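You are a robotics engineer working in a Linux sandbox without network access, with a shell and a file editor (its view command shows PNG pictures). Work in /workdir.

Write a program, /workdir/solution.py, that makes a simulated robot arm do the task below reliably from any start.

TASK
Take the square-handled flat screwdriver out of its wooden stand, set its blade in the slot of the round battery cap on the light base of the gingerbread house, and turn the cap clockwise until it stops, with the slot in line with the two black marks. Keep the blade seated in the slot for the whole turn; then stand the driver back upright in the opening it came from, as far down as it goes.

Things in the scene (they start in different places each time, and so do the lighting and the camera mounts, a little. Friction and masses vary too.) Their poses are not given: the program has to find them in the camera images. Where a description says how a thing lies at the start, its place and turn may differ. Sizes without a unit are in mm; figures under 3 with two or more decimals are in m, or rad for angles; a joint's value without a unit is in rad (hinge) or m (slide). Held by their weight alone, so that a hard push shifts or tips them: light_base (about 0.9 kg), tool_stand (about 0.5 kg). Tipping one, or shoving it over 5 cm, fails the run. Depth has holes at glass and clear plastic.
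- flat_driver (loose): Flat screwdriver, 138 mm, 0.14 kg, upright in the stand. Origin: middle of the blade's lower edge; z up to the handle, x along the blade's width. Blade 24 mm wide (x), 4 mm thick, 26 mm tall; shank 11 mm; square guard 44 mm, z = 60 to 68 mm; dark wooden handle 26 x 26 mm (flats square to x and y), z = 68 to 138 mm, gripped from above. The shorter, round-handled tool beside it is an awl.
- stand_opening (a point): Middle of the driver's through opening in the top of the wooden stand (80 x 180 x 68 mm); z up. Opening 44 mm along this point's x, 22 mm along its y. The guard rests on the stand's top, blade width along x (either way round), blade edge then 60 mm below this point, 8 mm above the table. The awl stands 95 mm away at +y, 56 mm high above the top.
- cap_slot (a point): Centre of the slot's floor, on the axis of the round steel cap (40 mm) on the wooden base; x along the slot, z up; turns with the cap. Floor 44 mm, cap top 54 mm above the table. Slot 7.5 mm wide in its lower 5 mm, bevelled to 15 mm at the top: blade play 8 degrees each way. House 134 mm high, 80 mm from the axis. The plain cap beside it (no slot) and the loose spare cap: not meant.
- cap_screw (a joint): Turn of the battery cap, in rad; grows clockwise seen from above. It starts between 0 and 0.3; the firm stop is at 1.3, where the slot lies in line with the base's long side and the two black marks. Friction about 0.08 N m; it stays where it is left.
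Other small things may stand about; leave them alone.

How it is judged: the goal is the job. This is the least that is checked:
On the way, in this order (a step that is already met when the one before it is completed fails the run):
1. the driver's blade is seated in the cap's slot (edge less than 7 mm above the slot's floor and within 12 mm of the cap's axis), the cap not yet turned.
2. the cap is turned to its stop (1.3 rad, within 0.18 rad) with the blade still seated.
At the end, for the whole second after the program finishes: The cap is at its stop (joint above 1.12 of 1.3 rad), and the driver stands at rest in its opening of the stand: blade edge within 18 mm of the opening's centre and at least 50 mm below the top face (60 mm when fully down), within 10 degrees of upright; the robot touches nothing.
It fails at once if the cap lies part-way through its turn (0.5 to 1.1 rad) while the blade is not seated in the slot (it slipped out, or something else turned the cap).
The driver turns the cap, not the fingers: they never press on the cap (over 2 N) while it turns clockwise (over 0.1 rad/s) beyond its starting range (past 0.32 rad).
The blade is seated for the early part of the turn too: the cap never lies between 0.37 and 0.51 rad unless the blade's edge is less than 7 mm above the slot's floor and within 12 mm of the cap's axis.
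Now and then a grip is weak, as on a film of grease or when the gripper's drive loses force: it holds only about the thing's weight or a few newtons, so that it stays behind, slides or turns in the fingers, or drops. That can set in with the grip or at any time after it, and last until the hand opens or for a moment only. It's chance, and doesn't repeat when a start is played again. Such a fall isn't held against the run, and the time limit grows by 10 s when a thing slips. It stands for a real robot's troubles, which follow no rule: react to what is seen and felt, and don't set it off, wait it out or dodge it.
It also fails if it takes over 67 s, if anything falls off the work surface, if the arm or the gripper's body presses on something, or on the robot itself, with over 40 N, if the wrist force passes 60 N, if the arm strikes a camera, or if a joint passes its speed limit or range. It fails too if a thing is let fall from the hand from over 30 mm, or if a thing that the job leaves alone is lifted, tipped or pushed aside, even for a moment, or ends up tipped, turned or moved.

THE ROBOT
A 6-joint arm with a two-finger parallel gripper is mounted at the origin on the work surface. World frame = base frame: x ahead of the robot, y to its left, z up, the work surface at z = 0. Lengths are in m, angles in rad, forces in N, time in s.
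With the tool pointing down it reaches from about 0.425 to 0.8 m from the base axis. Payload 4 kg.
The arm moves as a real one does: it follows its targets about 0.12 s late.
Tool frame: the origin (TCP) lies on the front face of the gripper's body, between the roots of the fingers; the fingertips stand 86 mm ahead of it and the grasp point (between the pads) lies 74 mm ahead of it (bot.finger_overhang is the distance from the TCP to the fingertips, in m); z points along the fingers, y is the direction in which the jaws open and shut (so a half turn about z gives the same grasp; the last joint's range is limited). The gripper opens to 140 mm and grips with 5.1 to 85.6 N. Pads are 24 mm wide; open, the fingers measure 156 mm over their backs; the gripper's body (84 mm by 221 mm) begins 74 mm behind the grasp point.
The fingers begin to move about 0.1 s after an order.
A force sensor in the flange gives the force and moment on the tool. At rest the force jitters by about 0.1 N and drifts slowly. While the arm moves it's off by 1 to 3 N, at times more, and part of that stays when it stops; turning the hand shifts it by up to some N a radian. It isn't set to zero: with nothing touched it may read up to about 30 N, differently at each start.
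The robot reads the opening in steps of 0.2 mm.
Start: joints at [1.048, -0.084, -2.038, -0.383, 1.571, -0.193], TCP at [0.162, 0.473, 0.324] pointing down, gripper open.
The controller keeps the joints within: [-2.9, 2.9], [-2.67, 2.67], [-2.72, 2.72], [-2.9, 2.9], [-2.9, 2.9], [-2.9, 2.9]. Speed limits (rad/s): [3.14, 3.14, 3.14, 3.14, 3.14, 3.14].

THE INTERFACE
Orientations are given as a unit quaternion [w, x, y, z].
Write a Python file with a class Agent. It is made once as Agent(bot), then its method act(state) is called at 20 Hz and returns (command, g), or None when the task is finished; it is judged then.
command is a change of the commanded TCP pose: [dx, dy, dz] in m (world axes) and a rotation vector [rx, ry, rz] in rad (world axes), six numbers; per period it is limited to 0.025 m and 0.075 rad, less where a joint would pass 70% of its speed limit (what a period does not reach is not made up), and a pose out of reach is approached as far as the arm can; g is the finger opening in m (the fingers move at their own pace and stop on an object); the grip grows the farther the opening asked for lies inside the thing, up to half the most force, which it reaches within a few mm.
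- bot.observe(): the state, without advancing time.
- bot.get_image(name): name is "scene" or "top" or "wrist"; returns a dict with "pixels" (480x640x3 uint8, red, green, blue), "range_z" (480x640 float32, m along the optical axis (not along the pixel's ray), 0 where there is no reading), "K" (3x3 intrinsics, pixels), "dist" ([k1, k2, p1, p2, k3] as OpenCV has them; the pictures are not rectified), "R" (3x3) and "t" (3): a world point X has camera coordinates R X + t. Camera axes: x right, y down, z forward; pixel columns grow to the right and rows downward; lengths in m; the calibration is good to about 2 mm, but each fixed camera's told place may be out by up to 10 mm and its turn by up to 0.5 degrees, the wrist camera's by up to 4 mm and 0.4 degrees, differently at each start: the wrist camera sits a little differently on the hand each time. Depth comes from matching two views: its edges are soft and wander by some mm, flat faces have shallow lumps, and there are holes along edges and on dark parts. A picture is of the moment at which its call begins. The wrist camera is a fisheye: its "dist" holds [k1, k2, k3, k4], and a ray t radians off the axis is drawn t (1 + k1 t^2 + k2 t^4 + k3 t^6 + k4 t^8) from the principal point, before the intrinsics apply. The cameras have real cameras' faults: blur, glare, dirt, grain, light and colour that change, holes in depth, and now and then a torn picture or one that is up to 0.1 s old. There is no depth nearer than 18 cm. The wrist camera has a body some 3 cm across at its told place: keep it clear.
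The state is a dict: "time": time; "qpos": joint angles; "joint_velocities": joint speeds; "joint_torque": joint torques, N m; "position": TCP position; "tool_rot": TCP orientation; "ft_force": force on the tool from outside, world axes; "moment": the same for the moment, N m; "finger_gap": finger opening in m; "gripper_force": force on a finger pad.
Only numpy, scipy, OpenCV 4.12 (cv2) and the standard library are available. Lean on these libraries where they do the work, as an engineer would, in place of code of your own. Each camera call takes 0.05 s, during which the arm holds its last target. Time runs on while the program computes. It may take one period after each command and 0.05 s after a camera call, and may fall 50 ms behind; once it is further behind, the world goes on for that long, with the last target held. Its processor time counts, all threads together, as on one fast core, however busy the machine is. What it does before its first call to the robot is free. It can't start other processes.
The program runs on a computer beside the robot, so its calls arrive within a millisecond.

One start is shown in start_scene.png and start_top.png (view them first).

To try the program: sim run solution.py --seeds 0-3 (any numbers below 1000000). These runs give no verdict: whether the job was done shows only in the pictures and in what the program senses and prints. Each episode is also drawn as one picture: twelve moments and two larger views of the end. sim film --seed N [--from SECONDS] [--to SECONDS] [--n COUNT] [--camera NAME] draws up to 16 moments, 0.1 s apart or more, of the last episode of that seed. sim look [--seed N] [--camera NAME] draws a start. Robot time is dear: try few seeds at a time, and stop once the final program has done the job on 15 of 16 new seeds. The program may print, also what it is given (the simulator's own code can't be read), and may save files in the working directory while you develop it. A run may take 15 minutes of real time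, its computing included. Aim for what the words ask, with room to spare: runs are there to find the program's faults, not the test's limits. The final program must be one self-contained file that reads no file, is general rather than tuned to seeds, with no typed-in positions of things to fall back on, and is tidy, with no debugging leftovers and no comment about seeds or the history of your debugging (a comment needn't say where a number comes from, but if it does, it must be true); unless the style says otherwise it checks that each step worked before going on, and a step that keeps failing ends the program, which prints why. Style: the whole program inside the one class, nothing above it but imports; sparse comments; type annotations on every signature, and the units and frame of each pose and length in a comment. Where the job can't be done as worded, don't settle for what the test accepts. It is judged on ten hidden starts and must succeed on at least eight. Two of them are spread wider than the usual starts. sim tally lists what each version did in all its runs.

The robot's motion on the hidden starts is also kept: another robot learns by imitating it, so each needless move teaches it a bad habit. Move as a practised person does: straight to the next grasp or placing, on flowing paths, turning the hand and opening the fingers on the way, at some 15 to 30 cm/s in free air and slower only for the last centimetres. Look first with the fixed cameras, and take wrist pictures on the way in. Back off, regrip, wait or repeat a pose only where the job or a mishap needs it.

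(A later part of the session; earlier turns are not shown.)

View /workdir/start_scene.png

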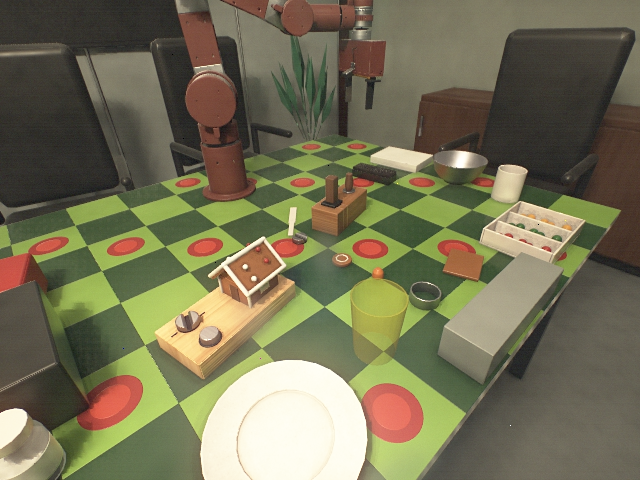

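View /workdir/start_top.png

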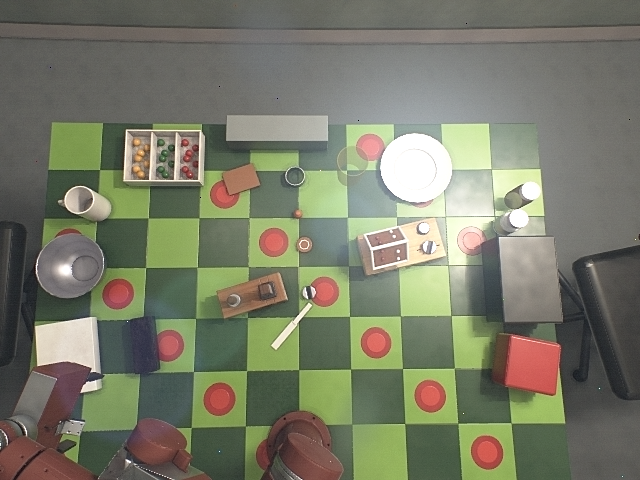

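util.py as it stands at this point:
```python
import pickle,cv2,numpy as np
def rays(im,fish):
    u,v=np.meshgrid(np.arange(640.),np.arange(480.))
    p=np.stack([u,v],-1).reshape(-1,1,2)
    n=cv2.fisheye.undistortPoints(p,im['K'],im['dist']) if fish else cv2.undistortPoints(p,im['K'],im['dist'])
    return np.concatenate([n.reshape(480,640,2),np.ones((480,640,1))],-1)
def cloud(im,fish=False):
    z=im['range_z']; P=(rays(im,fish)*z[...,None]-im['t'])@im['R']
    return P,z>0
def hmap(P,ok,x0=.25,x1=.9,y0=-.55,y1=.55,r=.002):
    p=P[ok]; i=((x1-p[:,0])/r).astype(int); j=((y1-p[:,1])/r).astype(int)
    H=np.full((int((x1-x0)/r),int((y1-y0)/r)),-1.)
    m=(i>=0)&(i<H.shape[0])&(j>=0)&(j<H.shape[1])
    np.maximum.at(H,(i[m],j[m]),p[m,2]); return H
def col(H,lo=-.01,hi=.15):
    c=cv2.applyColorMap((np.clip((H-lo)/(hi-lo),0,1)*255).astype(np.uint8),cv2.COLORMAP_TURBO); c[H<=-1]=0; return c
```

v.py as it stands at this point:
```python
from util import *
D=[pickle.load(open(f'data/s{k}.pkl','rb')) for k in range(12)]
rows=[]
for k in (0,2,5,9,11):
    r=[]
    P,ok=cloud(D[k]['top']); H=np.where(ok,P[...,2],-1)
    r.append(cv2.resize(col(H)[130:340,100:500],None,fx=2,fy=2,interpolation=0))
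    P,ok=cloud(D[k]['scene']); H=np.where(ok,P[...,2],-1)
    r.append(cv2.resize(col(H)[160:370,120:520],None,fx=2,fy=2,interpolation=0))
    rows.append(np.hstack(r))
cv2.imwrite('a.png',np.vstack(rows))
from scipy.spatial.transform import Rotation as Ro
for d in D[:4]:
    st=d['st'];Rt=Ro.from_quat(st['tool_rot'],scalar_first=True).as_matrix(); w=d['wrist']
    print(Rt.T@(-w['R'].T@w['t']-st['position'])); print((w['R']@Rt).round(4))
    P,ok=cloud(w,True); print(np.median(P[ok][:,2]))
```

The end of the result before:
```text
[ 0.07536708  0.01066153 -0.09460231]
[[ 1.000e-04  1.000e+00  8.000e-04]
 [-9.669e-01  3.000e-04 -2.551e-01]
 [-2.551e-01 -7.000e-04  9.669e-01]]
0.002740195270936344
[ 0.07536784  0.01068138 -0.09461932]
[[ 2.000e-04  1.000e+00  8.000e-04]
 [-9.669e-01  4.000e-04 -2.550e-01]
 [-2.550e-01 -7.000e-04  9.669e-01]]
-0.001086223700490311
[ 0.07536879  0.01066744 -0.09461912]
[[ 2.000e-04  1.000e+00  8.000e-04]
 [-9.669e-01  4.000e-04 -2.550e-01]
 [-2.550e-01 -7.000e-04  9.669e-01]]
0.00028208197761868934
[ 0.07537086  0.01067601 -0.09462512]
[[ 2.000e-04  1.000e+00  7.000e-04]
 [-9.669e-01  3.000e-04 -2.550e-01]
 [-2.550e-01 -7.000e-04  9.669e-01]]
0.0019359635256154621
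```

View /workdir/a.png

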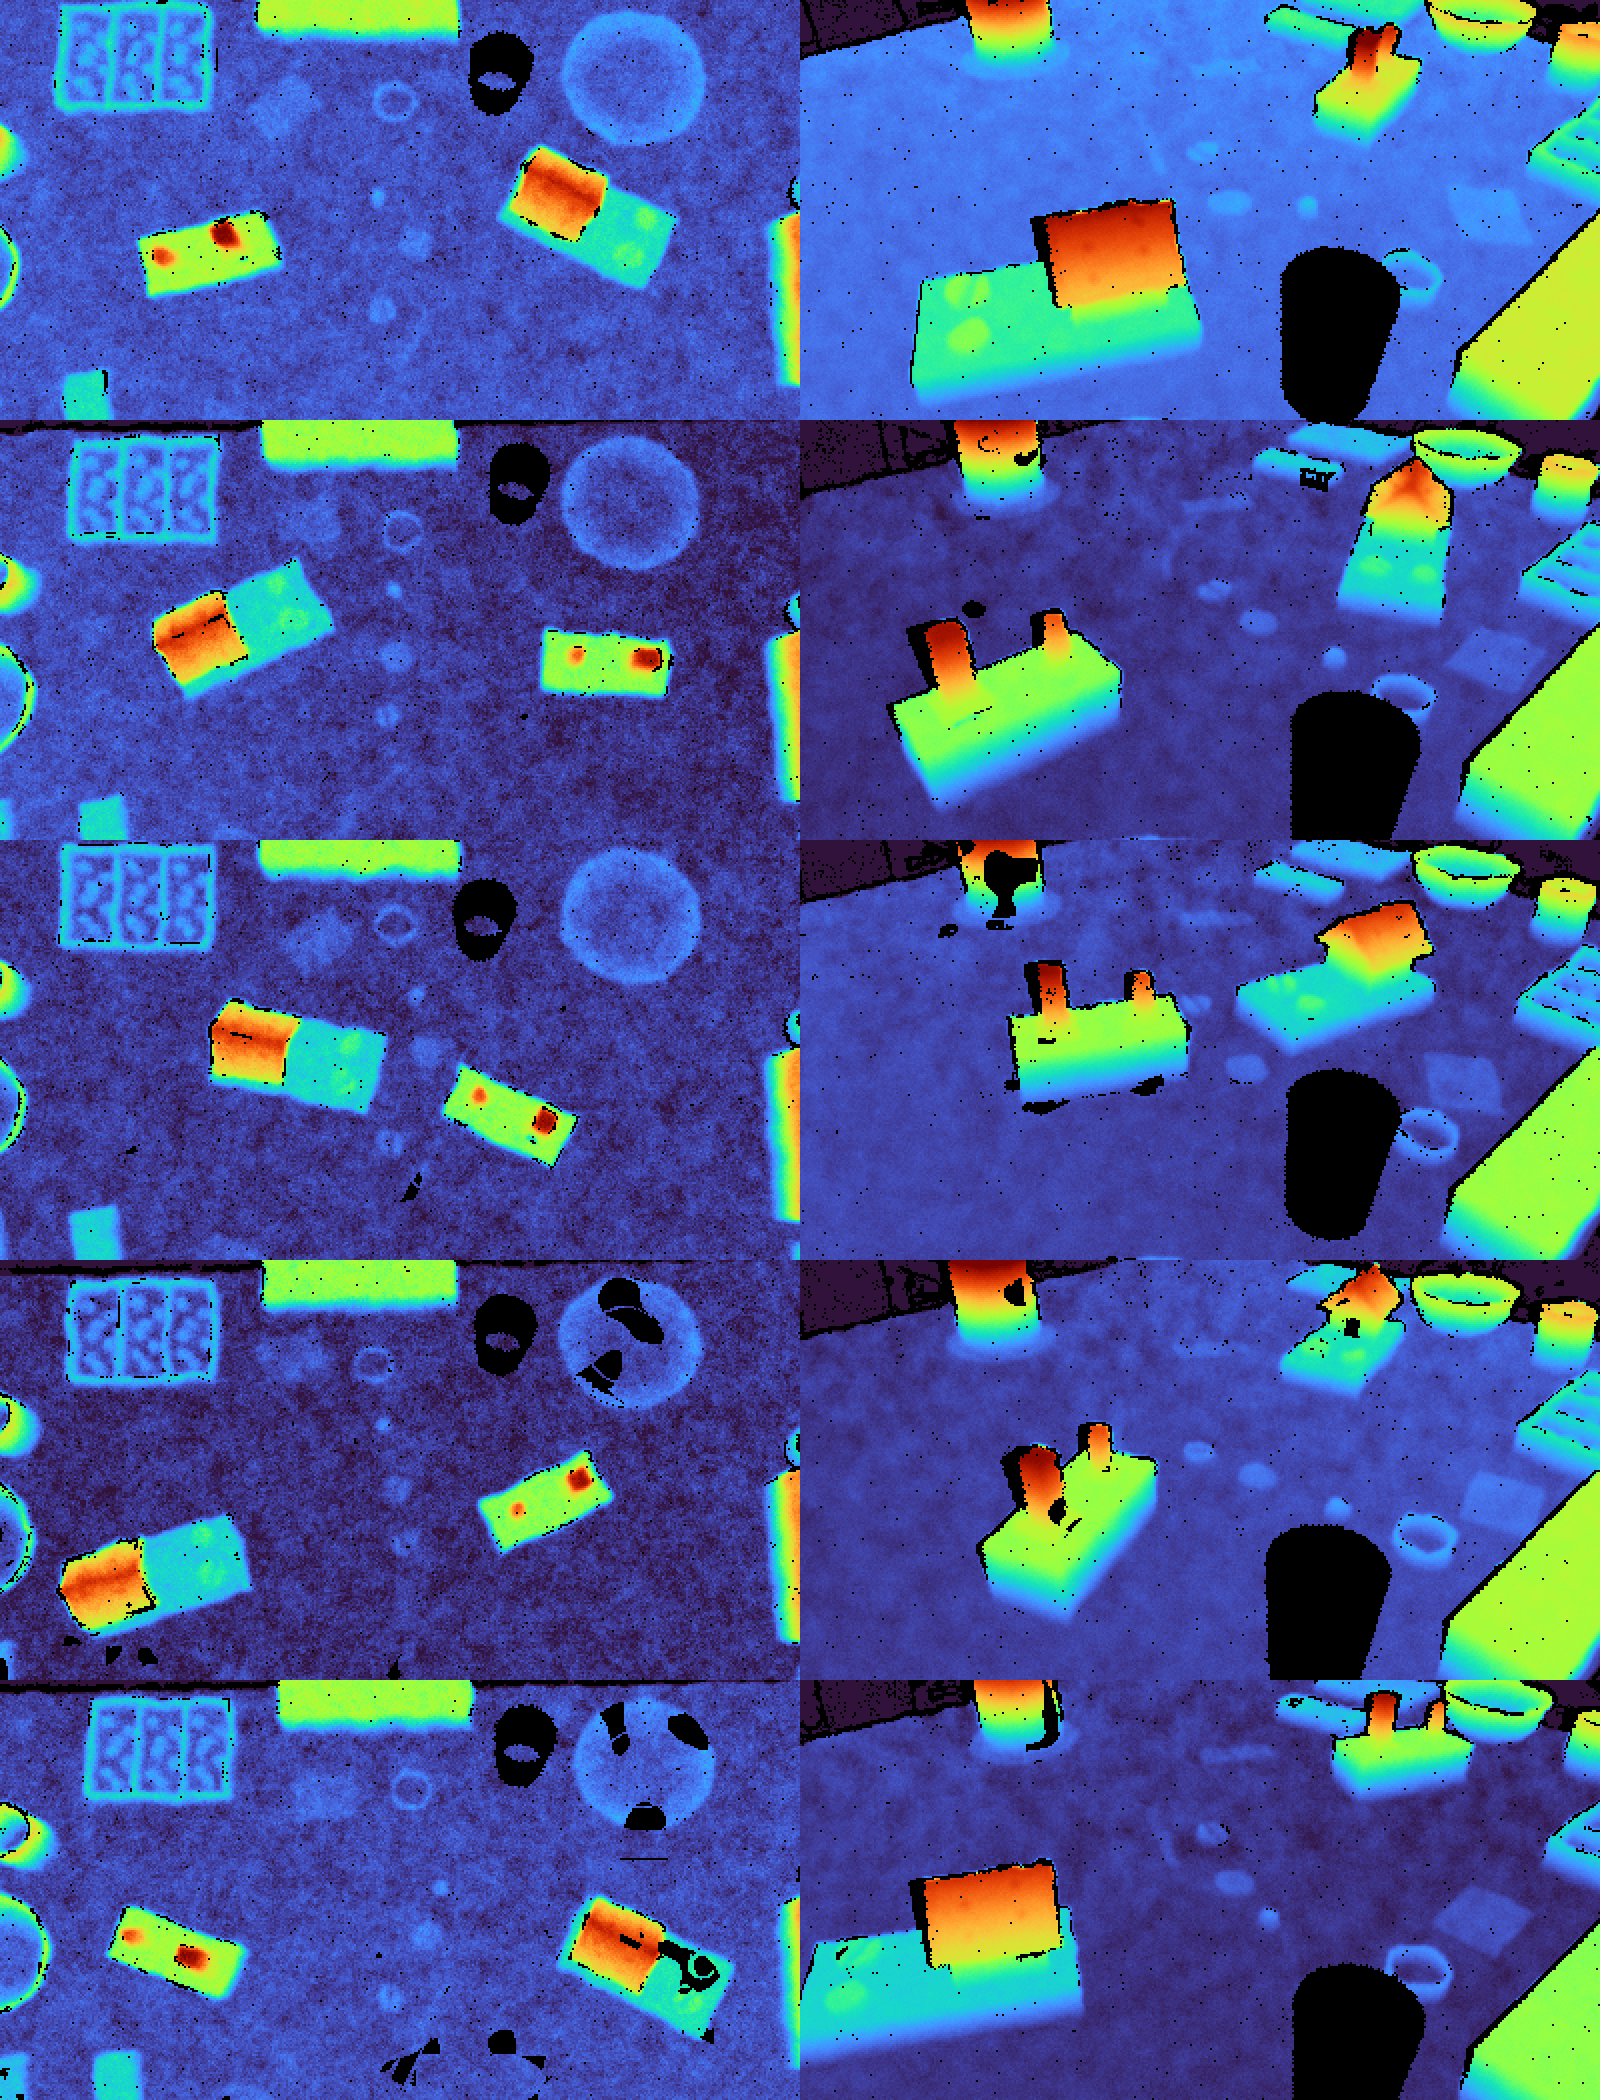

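```bash
cd /workdir; cat > v.py <<'E'
from util import *
D=[pickle.load(open(f'data/s{k}.pkl','rb')) for k in range(12)]
def level(P,ok):
    p=P[ok]; q=p[(abs(p[:,2])<.03)&(p[:,0]>.1)&(p[:,0]<.85)&(abs(p[:,1])<.55)][::7]
    A=np.c_[q[:,:2],np.ones(len(q))]; m=np.ones(len(q),bool)
    for tol in(.01,.005,.004):
        c=np.linalg.lstsq(A[m],q[m,2],rcond=None)[0]; m=abs(A@c-q[:,2])<tol
    P=P.copy(); P[...,2]-=P[...,0]*c[0]+P[...,1]*c[1]+c[2]; return P
acc=[];col_=[]
for k,d in enumerate(D[:11]):
    P,ok=cloud(d['top']);P=level(P,ok)
    m=((P[...,2]>.02)&(P[...,2]<.15)&ok&(P[...,0]>.35)&(P[...,0]<.72)&(abs(P[...,1])<.46)).astype(np.uint8)
    n,L,S,_=cv2.connectedComponentsWithStats(m)
    for i in range(1,n):
        p=P[L==i]
        if S[i,4]>2200 and S[i,4]<4500:
            (cx,cy),(w,h),a=cv2.minAreaRect(p[:,:2].astype(np.float32)*1000)
            c=np.array([cx,cy])/1000; a=np.radians(a+(90 if w<h else 0)); e=np.array([np.cos(a),np.sin(a)])
            if (p[p[:,2]>.09,:2].mean(0)-c)@e<0:e=-e
            print(k,c.round(3),round(max(w,h)),round(min(w,h)),np.degrees(np.arctan2(e[1],e[0])).round())
            q=P[ok]; q=np.c_[(q[:,:2]-c)@[e[1],-e[0]],(q[:,:2]-c)@e,q[:,2]]
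            acc.append(q);col_.append(d['top']['pixels'][ok])
q=np.vstack(acc);c=np.vstack(col_);m=(abs(q[:,0])<.08)&(abs(q[:,1])<.14);q=q[m];c=c[m]
i=((.08-q[:,0])/.002).astype(int);j=((.14-q[:,1])/.002).astype(int)
N=np.zeros((80,140));H=N.copy();C=np.zeros((80,140,3))
np.add.at(N,(i,j),1);np.add.at(H,(i,j),q[:,2]);np.add.at(C,(i,j),c)
H/=N+1e-9;C/=N[...,None]+1e-9
cv2.imwrite('a.png',cv2.resize(np.vstack([col(H),C[...,::-1].astype(np.uint8)]),None,fx=5,fy=5,interpolation=0))
np.set_printoptions(linewidth=250);print((H[::3,::4]*1000).round().astype(int))
E
python3 v.py
```

View /workdir/a.png

```text
0 [ 0.588 -0.283] 247 140 62.0
1 [ 0.622 -0.243] 250 139 63.0
2 [0.606 0.261] 256 143 115.0
3 [0.554 0.294] 257 130 94.0
4 [ 0.541 -0.306] 249 139 65.0
5 [0.58 0.16] 260 131 76.0
6 [0.584 0.157] 264 130 74.0
7 [ 0.632 -0.144] 248 140 82.0
8 [ 0.535 -0.138] 252 132 104.0
9 [0.464 0.359] 235 137 103.0
10 [ 0.496 -0.26 ] 246 135 70.0
[[  0  -1   0   2   0  -1  -1   3   0   0  -2   2   1   2   2  -2   2  -1   0  -2   0  -1  -1  -2  -1  -2   0  -3  -1   1   0   1  -1  -1   1]
 [ -2  -5   0   5   5   3   6   2  11   9   3   0   0   3   4   4   1   8   1  -2   1   2   3   0   1   4  -1   1   2   4   6   0   3  -1  -2]
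 [  3   4   5   8  18   9  13  23  22  10  12  26   0  19  11  28  15  14   5   2   2   7   6   5   1  12   6  11   8   4  13   2   3   3   1]
 [  1  -2   9  25  35  32  35   0   0   0   0   0  36  28   0   0   0  31   0  19  24  12  12   0  16  25   0   0  20  22  34  21  -2  12   1]
 [ -1  -1  12  32  49   0   0  52  51  55  58  57   0  45   0   0  56  35  34  33  30  31  29  33  27  41  20  39  28  31  39  27  35   8  -1]
 [  0  -3  18  35  62  74  73  68  62  68  67  61  67  62  58   0  69  44  54  40  36  39  33  39  36  34  42  37  39  41  38  32  34  14  -1]
 [ -1  -3  22  43  72  79  80  76  81  82  79  81  80  85  85  77  68  71  42  37  39  39  37  39  40  45  45  51  48  43  37  41  32   8  -2]
 [  1   6  19  46  82  89  88  91  86  88  87  88  88  91  90  86  73  76  45  37  39  38  40  39  41  48  52  53  52  45  40  40  37  24   1]
 [  0   9  35  55  89  95  90 101  95  92  93  93 101  96  94  78  88  76  47  41  35  39  37  41  38  47  52  53  53  45  39  38  23   3   0]
 [ -1   0   0  44  93  98 100  99   0  97 100 100  98 101  99  82 100  73  36  39  40  40  40  39  38  45  51  51  52  46  40  37  29  12  -1]
 [ -5   3   0  50 104 103 101 105 107 106 105 107 108 109 107  92  93  61  51  37  39  39  42  39  39  43  50  43  48  41  39  41  26  12   2]
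 [ -1   2  21  46 107 108 110 113 114 110 113 111 113 113 112  98 102  73  43  42  40  38  39  39  41  39  44  43  42  39  40  38  27  10   1]
 [  1   0  31  46 112 115 113 118 122 118   0 121 116 118 114 100  86  75  66  40  41  41  39  35  38  38  41  42  39  39  37  37  22  12   1]
 [  1   1  13   0 119 123 120 122 123 126 122 124 125 123 125  94 125  70  54  40  41  40  39  40  40  39  38  41  39  39  40  37  37  16   4]
 [  2   0  25  49 117 127 128 128 131 129 127 129 130 131 130  95 126  72  53  41  41  39  41  40  37  43  41  41  41  41  39  39  39  14   0]
 [  0   3  19  43   0 127 125 127 129 126 128 124 125 128 126 108 124  88  47  40  43  41  41  38  43  40  50  43  45  41  37  36  29  22  -3]
 [  0   5  16  49 110 123 119 121 126 119 120 121 116 118 120  97 119  75  40  38  39  40  40  40  41  49  51  52  48  50  40  37  26  23   1]
 [  1   3   2  65  97 115 114 114 117 114 111 113 114 117 113 110 113  91  37  36  42  36  40  39  43  47  47  47  48  48  41  37  27  21  -1]
 [  1  -1  18  43 105 106 106 107 110 107 108 107 108 112 106 102  88  91  46  42  35  41  40  44  43  50  46  47  46  50  42  39  19  23  -3]
 [  0   5  21  46  97 103 103 104 105 103 101 104  98  99 102  99  92  80  43  42  40  42  43  41  42  44  46  48  48  45  42  36  26  23   0]
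 [  0   0  17  42  87  95  97  98  97 101  98  95 100  97  98  94  98  67  40  39  38  41  40  40  41  42  45  46  46  42  40  40  37  25   4]
 [  0  -2  11  42  79  91  92  92  91  91  92  91  90  91  90  88  64  66  39  42  37  40  40  39  39  41  46  44  39  38  36  41  33  27   5]
 [  0  -5  15  44  65  80  86  86  78  80  71  72  67  60  72  74  78  67  41  39  39  39  40  39  38  34  40  40  32  29  32  39  35  22   3]
 [  2   0  10  33  41  48  46  55  63  49  45  39  52  58  46  47  46  36  38  37  32  31  37  30  24  35  30  39  19  28  24  33  25  13   2]
 [  0   0   3  22  26  31  33  24  28  23  28  24  21  14  19  16  30  22  23  27  23  19  18   7  14  13  12  14  13  16  14  11   9   5  -1]
 [  1  -4   2   6   6   1  -1   2   1   3   2   7   3   8   3   0   0   2   3   1   0   5   1   0   1  -2   5   2   5   0   1  -1  -2   1   0]
 [  1   1   1   0   1  -1   1   0   2   2   1   2   0  -2   0  -1   0   1   0  -2  -1  -1  -2  -3  -2  -1  -1  -1   0   1   1   1  -1   2  -2]]
```

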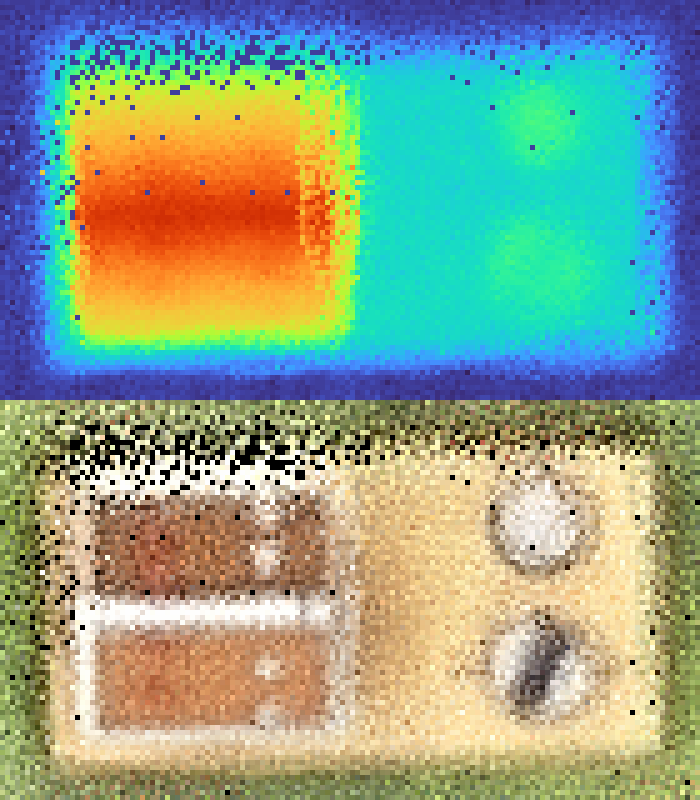

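```bash
cd /workdir; cat > look.py <<'E'
import numpy as np, cv2, pickle, os
from scipy.spatial.transform import Rotation as Ro
class Agent:
    def __init__(s, bot):
        s.bot=bot; s.gen=None; s.log=[]; s.pics=[]; s.g=.14
    def height(s,im):
        z=im['range_z']; v,u=np.nonzero(z>0)
        k=(u+v)%2==0; u=u[k];v=v[k]
        n=cv2.undistortPoints(np.c_[u,v].astype(np.float32)[:,None],im['K'],im['dist'])[:,0]
        p=(np.c_[n,np.ones(len(n))]*z[v,u,None]-im['t'])@im['R']
        p=p[(p[:,0]>.2)&(p[:,0]<.9)&(abs(p[:,1])<.6)]
        q=p[abs(p[:,2])<.03][::7]; A=np.c_[q[:,:2],np.ones(len(q))]; m=np.ones(len(q),bool)
        for tol in(.01,.005,.004):
            c=np.linalg.lstsq(A[m],q[m,2],rcond=None)[0]; m=abs(A@c-q[:,2])<tol
        p[:,2]-=p[:,:2]@c[:2]+c[2]
        H=np.full((141,241),-1,np.float32)
        np.maximum.at(H,(np.rint((p[:,0]-.2)/.005).astype(int),np.rint((p[:,1]+.6)/.005).astype(int)),p[:,2])
        return H
    def shape(s,kind,x,y):
        box=lambda a,b,c,d:(x>=a)&(x<=b)&(y>=c)&(y<=d)
        h=np.full(x.shape,-1.)
        if kind=='stand':
            h[box(-.058,.058,-.108,.108)]=0; h[box(-.046,.046,-.096,.096)]=-1; h[box(-.04,.04,-.09,.09)]=.068
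            h[box(-.013,.013,-.058,-.032)]=.146; h[np.hypot(x,y-.05)<.011]=.12
        else:
            h[box(-.078,.078,-.138,.138)]=0; h[box(-.066,.066,-.126,.126)]=-1; h[box(-.06,.06,-.12,.12)]=.04
            m=box(-.052,.052,.005,.11); h[m]=(.134-abs(x))[m]
        return h
    def bands(s,H):
        return np.dstack([(H>a)&(H<=b) for a,b in((-.5,.02),(.02,.056),(.056,.085),(.085,.17))]).astype(np.float32)
    def find(s,H,kind):
        B=s.bands(H); best=(-9,); n=31 if kind=='base' else 25
        i,j=np.mgrid[-n:n+1,-n:n+1]*.005
        def tr(a,B,o):
            h=s.shape(kind,np.cos(a)*i+np.sin(a)*j,-np.sin(a)*i+np.cos(a)*j)
            T=(2*s.bands(h)-1)*(h>-.5)[...,None]; 
            r=cv2.matchTemplate(B,T.astype(np.float32),cv2.TM_CCORR)/(h>-.5).sum(); k=np.unravel_index(r.argmax(),r.shape)
            return (r[k],a,k[0]+o[0],k[1]+o[1])
        best=max(tr(a,B,(0,0)) for a in np.radians(np.arange(-180,180,12)))
        o=(max(best[2]-4,0),max(best[3]-4,0)); Bs=B[o[0]:o[0]+2*n+9,o[1]:o[1]+2*n+9]
        best=max(tr(best[1]+a,Bs,o) for a in np.radians(np.arange(-9,10,1.5)))
        return np.array([.2+(best[2]+n)*.005,-.6+(best[3]+n)*.005,best[1],best[0]])
    def rot(s,yaw): return Ro.from_euler('z',yaw)*Ro.from_euler('x',np.pi)
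    def go(s,p,yaw,v=.25,pics=0):
        p0=s.p.copy();y0=s.yaw;p=np.array(p)
        T=max(1.5*np.linalg.norm(p-p0)/v,1.5*abs(yaw-y0)/1.2,.4);n=int(T/.05)+1
        for k in range(1,n+1):
            u=k/n;u=u*u*(3-2*u);q=p0+u*(p-p0);y=y0+u*(yaw-y0)
            c=np.r_[q-s.p,0,0,y-s.yaw];s.p=q;s.yaw=y
            yield c
            if pics and k%pics==0: s.snap('move')
    def snap(s,tag):
        st=s.bot.observe(); s.pics.append((tag,st,s.bot.get_image('wrist')))
    def wait(s,n):
        for _ in range(n): yield np.zeros(6)
    def run(s):
        top=s.bot.get_image('top');H=s.height(top);S=s.find(H,'stand');B=s.find(H,'base');print(S,B,s.bot.observe()['time'])
        s.p=np.array([.162,.473,.324]);s.yaw=1.241
        s.snap('start')
        at=lambda S,x,y:S[:2]+Ro.from_euler('z',S[2]).apply([x,y,0])[:2]
        d=at(S,0,-.045);c=at(B,-.025,-.075)
        s.g=.07
        for xy,z,yaw in((d,.33,S[2]),(d,.26,S[2]),(d,.33,S[2]),(c,.33,B[2]-.42),(c,.26,B[2]-.42),(c,.26,B[2]-1.57),(c,.26,B[2]+1.15)):
            yield from s.go([*xy,z],yaw,pics=6)
            yield from s.wait(10); s.snap('rest')
        k=len([f for f in os.listdir('/workdir/data') if f.startswith('l')])
        pickle.dump(dict(S=S,B=B,log=s.log,pics=s.pics),open(f'/workdir/data/l{k}.pkl','wb'))
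    def act(s,st):
        if s.gen is None: s.gen=s.run()
        c=next(s.gen,None)
        if c is None: return None
        s.log.append((st,s.p.copy(),s.yaw))
        return c,s.g
E
cat > v.py <<'E'
from util import *
import look,time
a=look.Agent(None)
for k in range(12):
    d=pickle.load(open(f'data/s{k}.pkl','rb'));t=time.process_time()
    for n in('top','scene'):
        H=a.height(d[n]);print(k,n,a.find(H,'stand').round(3),a.find(H,'base').round(3),round(time.process_time()-t,2))
E
python3 v.py
```

```text
0 top [0.53  0.275 0.236 0.601] [ 0.58  -0.28  -0.471  0.734] 1.26
0 scene [0.525 0.265 0.209 0.352] [ 0.575 -0.285 -0.524  0.65 ] 2.49
1 top [ 0.535  0.335 -0.445  0.687] [ 0.62  -0.24  -0.393  0.708] 1.14
1 scene [ 0.53   0.335 -0.471  0.394] [ 0.605 -0.24  -0.445  0.618] 2.11
2 top [ 0.53  -0.285 -0.026  0.647] [0.6   0.255 0.471 0.708] 0.96
2 scene [ 0.545 -0.3   -0.079  0.683] [0.61  0.235 0.445 0.535] 1.91
3 top [ 0.45  -0.175 -0.34   0.722] [0.55  0.29  0.079 0.733] 0.96
3 scene [ 0.45  -0.165 -0.367  0.608] [0.55  0.295 0.105 0.445] 1.93
4 top [ 0.535  0.15  -0.314  0.679] [ 0.535 -0.305 -0.419  0.733] 1.02
4 scene [ 0.53   0.145 -0.34   0.512] [ 0.54  -0.305 -0.445  0.658] 1.96
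5 top [ 0.485 -0.155 -0.497  0.704] [ 0.575  0.15  -0.236  0.741] 0.95
5 scene [ 0.485 -0.16  -0.445  0.666] [ 0.575  0.15  -0.236  0.528] 1.88
6 top [ 0.555 -0.115  0.367  0.674] [ 0.58   0.15  -0.262  0.738] 0.95
6 scene [ 0.555 -0.11   0.288  0.612] [ 0.58   0.155 -0.262  0.514] 1.89
7 top [ 0.66   0.2   -0.183  0.606] [ 0.625 -0.145 -0.105  0.732] 0.95
7 scene [ 0.665  0.195 -0.157  0.512] [ 0.63  -0.145 -0.105  0.611] 1.95
8 top [ 0.455  0.32  -0.131  0.701] [ 0.535 -0.14   0.288  0.763] 0.94
8 scene [ 0.465  0.325 -0.131  0.335] [ 0.545 -0.135  0.288  0.619] 1.87
9 top [ 0.555 -0.21   0.419  0.696] [0.46  0.365 0.288 0.701] 0.96
9 scene [ 0.535 -0.21   0.419  0.647] [0.44  0.355 0.314 0.344] 1.92
10 top [0.615 0.265 0.367 0.595] [ 0.49  -0.26  -0.367  0.753] 0.95
10 scene [0.62  0.27  0.367 0.425] [ 0.495 -0.255 -0.34   0.625] 1.9
11 top [ 0.49   0.35  -0.367  0.685] [ 0.47  -0.345 -0.497  0.679] 1.03
11 scene [ 0.495  0.34  -0.393  0.419] [ 0.475 -0.35  -0.471  0.644] 2.01
```

```bash
cd /workdir; sim run look.py --seeds 0-0; sim run look.py --seeds 3-3; cat > v.py <<'E'
from util import *
from scipy.spatial.transform import Rotation as Ro
ims=[]
for k in range(2):
    d=pickle.load(open(f'data/l{k}.pkl','rb'))
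    ims+=[im['pixels'] for t,st,im in d['pics'] if t=='rest' ]+[d['pics'][0][2]['pixels']]
    cv2.imwrite(f'a{k}.png',np.vstack([np.hstack(ims[k*8+r*2:k*8+r*2+2]) for r in range(4)])[...,::-1])
np.set_printoptions(linewidth=200,suppress=True,precision=2)
for st,p,y in d['log'][::3]:
    r=(Ro.from_quat(st['tool_rot'],scalar_first=True)*(Ro.from_euler('z',y)*Ro.from_euler('x',np.pi)).inv()).as_rotvec()
    print(round(st['time'],2),p*1000,(st['position']-p)*1000,r*1000,st['ft_force'],st['moment'],round(st['finger_gap'],4))
E
python3 v.py
```

View /workdir/a0.png

View /workdir/a1.png

```text
seed 0: stopped at 18.33 s: the program stopped with an error, or used up its computing time (18.33 s, 0.08 s of it while the program computed)
  peaks (forces smoothed over 0.04 s; joint_speed as a share of its limit): {'wrist_N': 2.95, 'joint_speed': 0.37}
  printed:
    Traceback (most recent call last):
      File "/workdir/look.py", line 70, in act
        c=next(s.gen,None)
      File "/workdir/look.py", line 67, in run
        pickle.dump(dict(S=S,B=B,log=s.log,pics=s.pics),open(f'/workdir/data/l{k}.pkl','wb'))
        ~~~~~~~~~~~^^^^^^^^^^^^^^^^^^^^^^^^^^^^^^^^^^^^^^^^^^^^^^^^^^^^^^^^^^^^^^^^^^^^^^^^^^
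    OSError: [Errno 27] File too large
    [0.53       0.27       0.23561945 0.61970218] [ 0.58       -0.28       -0.49741884  0.7184466 ] 0.1333
seed 0 drawn, picture: /workdir/pics/film_13_0.png
1 run
seed 3: stopped at 19.64 s: the program stopped with an error, or used up its computing time (19.64 s, 0.24 s of it while the program computed)
  peaks (forces smoothed over 0.04 s; joint_speed as a share of its limit): {'wrist_N': 2.96, 'joint_speed': 0.37}
  printed:
    Traceback (most recent call last):
      File "/workdir/look.py", line 70, in act
        c=next(s.gen,None)
      File "/workdir/look.py", line 67, in run
        pickle.dump(dict(S=S,B=B,log=s.log,pics=s.pics),open(f'/workdir/data/l{k}.pkl','wb'))
        ~~~~~~~~~~~^^^^^^^^^^^^^^^^^^^^^^^^^^^^^^^^^^^^^^^^^^^^^^^^^^^^^^^^^^^^^^^^^^^^^^^^^^
    OSError: [Errno 27] File too large
    [ 0.45       -0.175      -0.36651914  0.72675086] [0.555      0.29       0.10471976 0.72197019] 0.2917
seed 3 drawn, picture: /workdir/pics/film_14_3.png
1 run
Traceback (most recent call last):
  File "/workdir/v.py", line 5, in <module>
    d=pickle.load(open(f'data/l{k}.pkl','rb'))
_pickle.UnpicklingError: pickle data was truncated
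```

```text
The path /workdir/a0.png does not exist. Please provide a valid path.
```

```text
The path /workdir/a1.png does not exist. Please provide a valid path.
```

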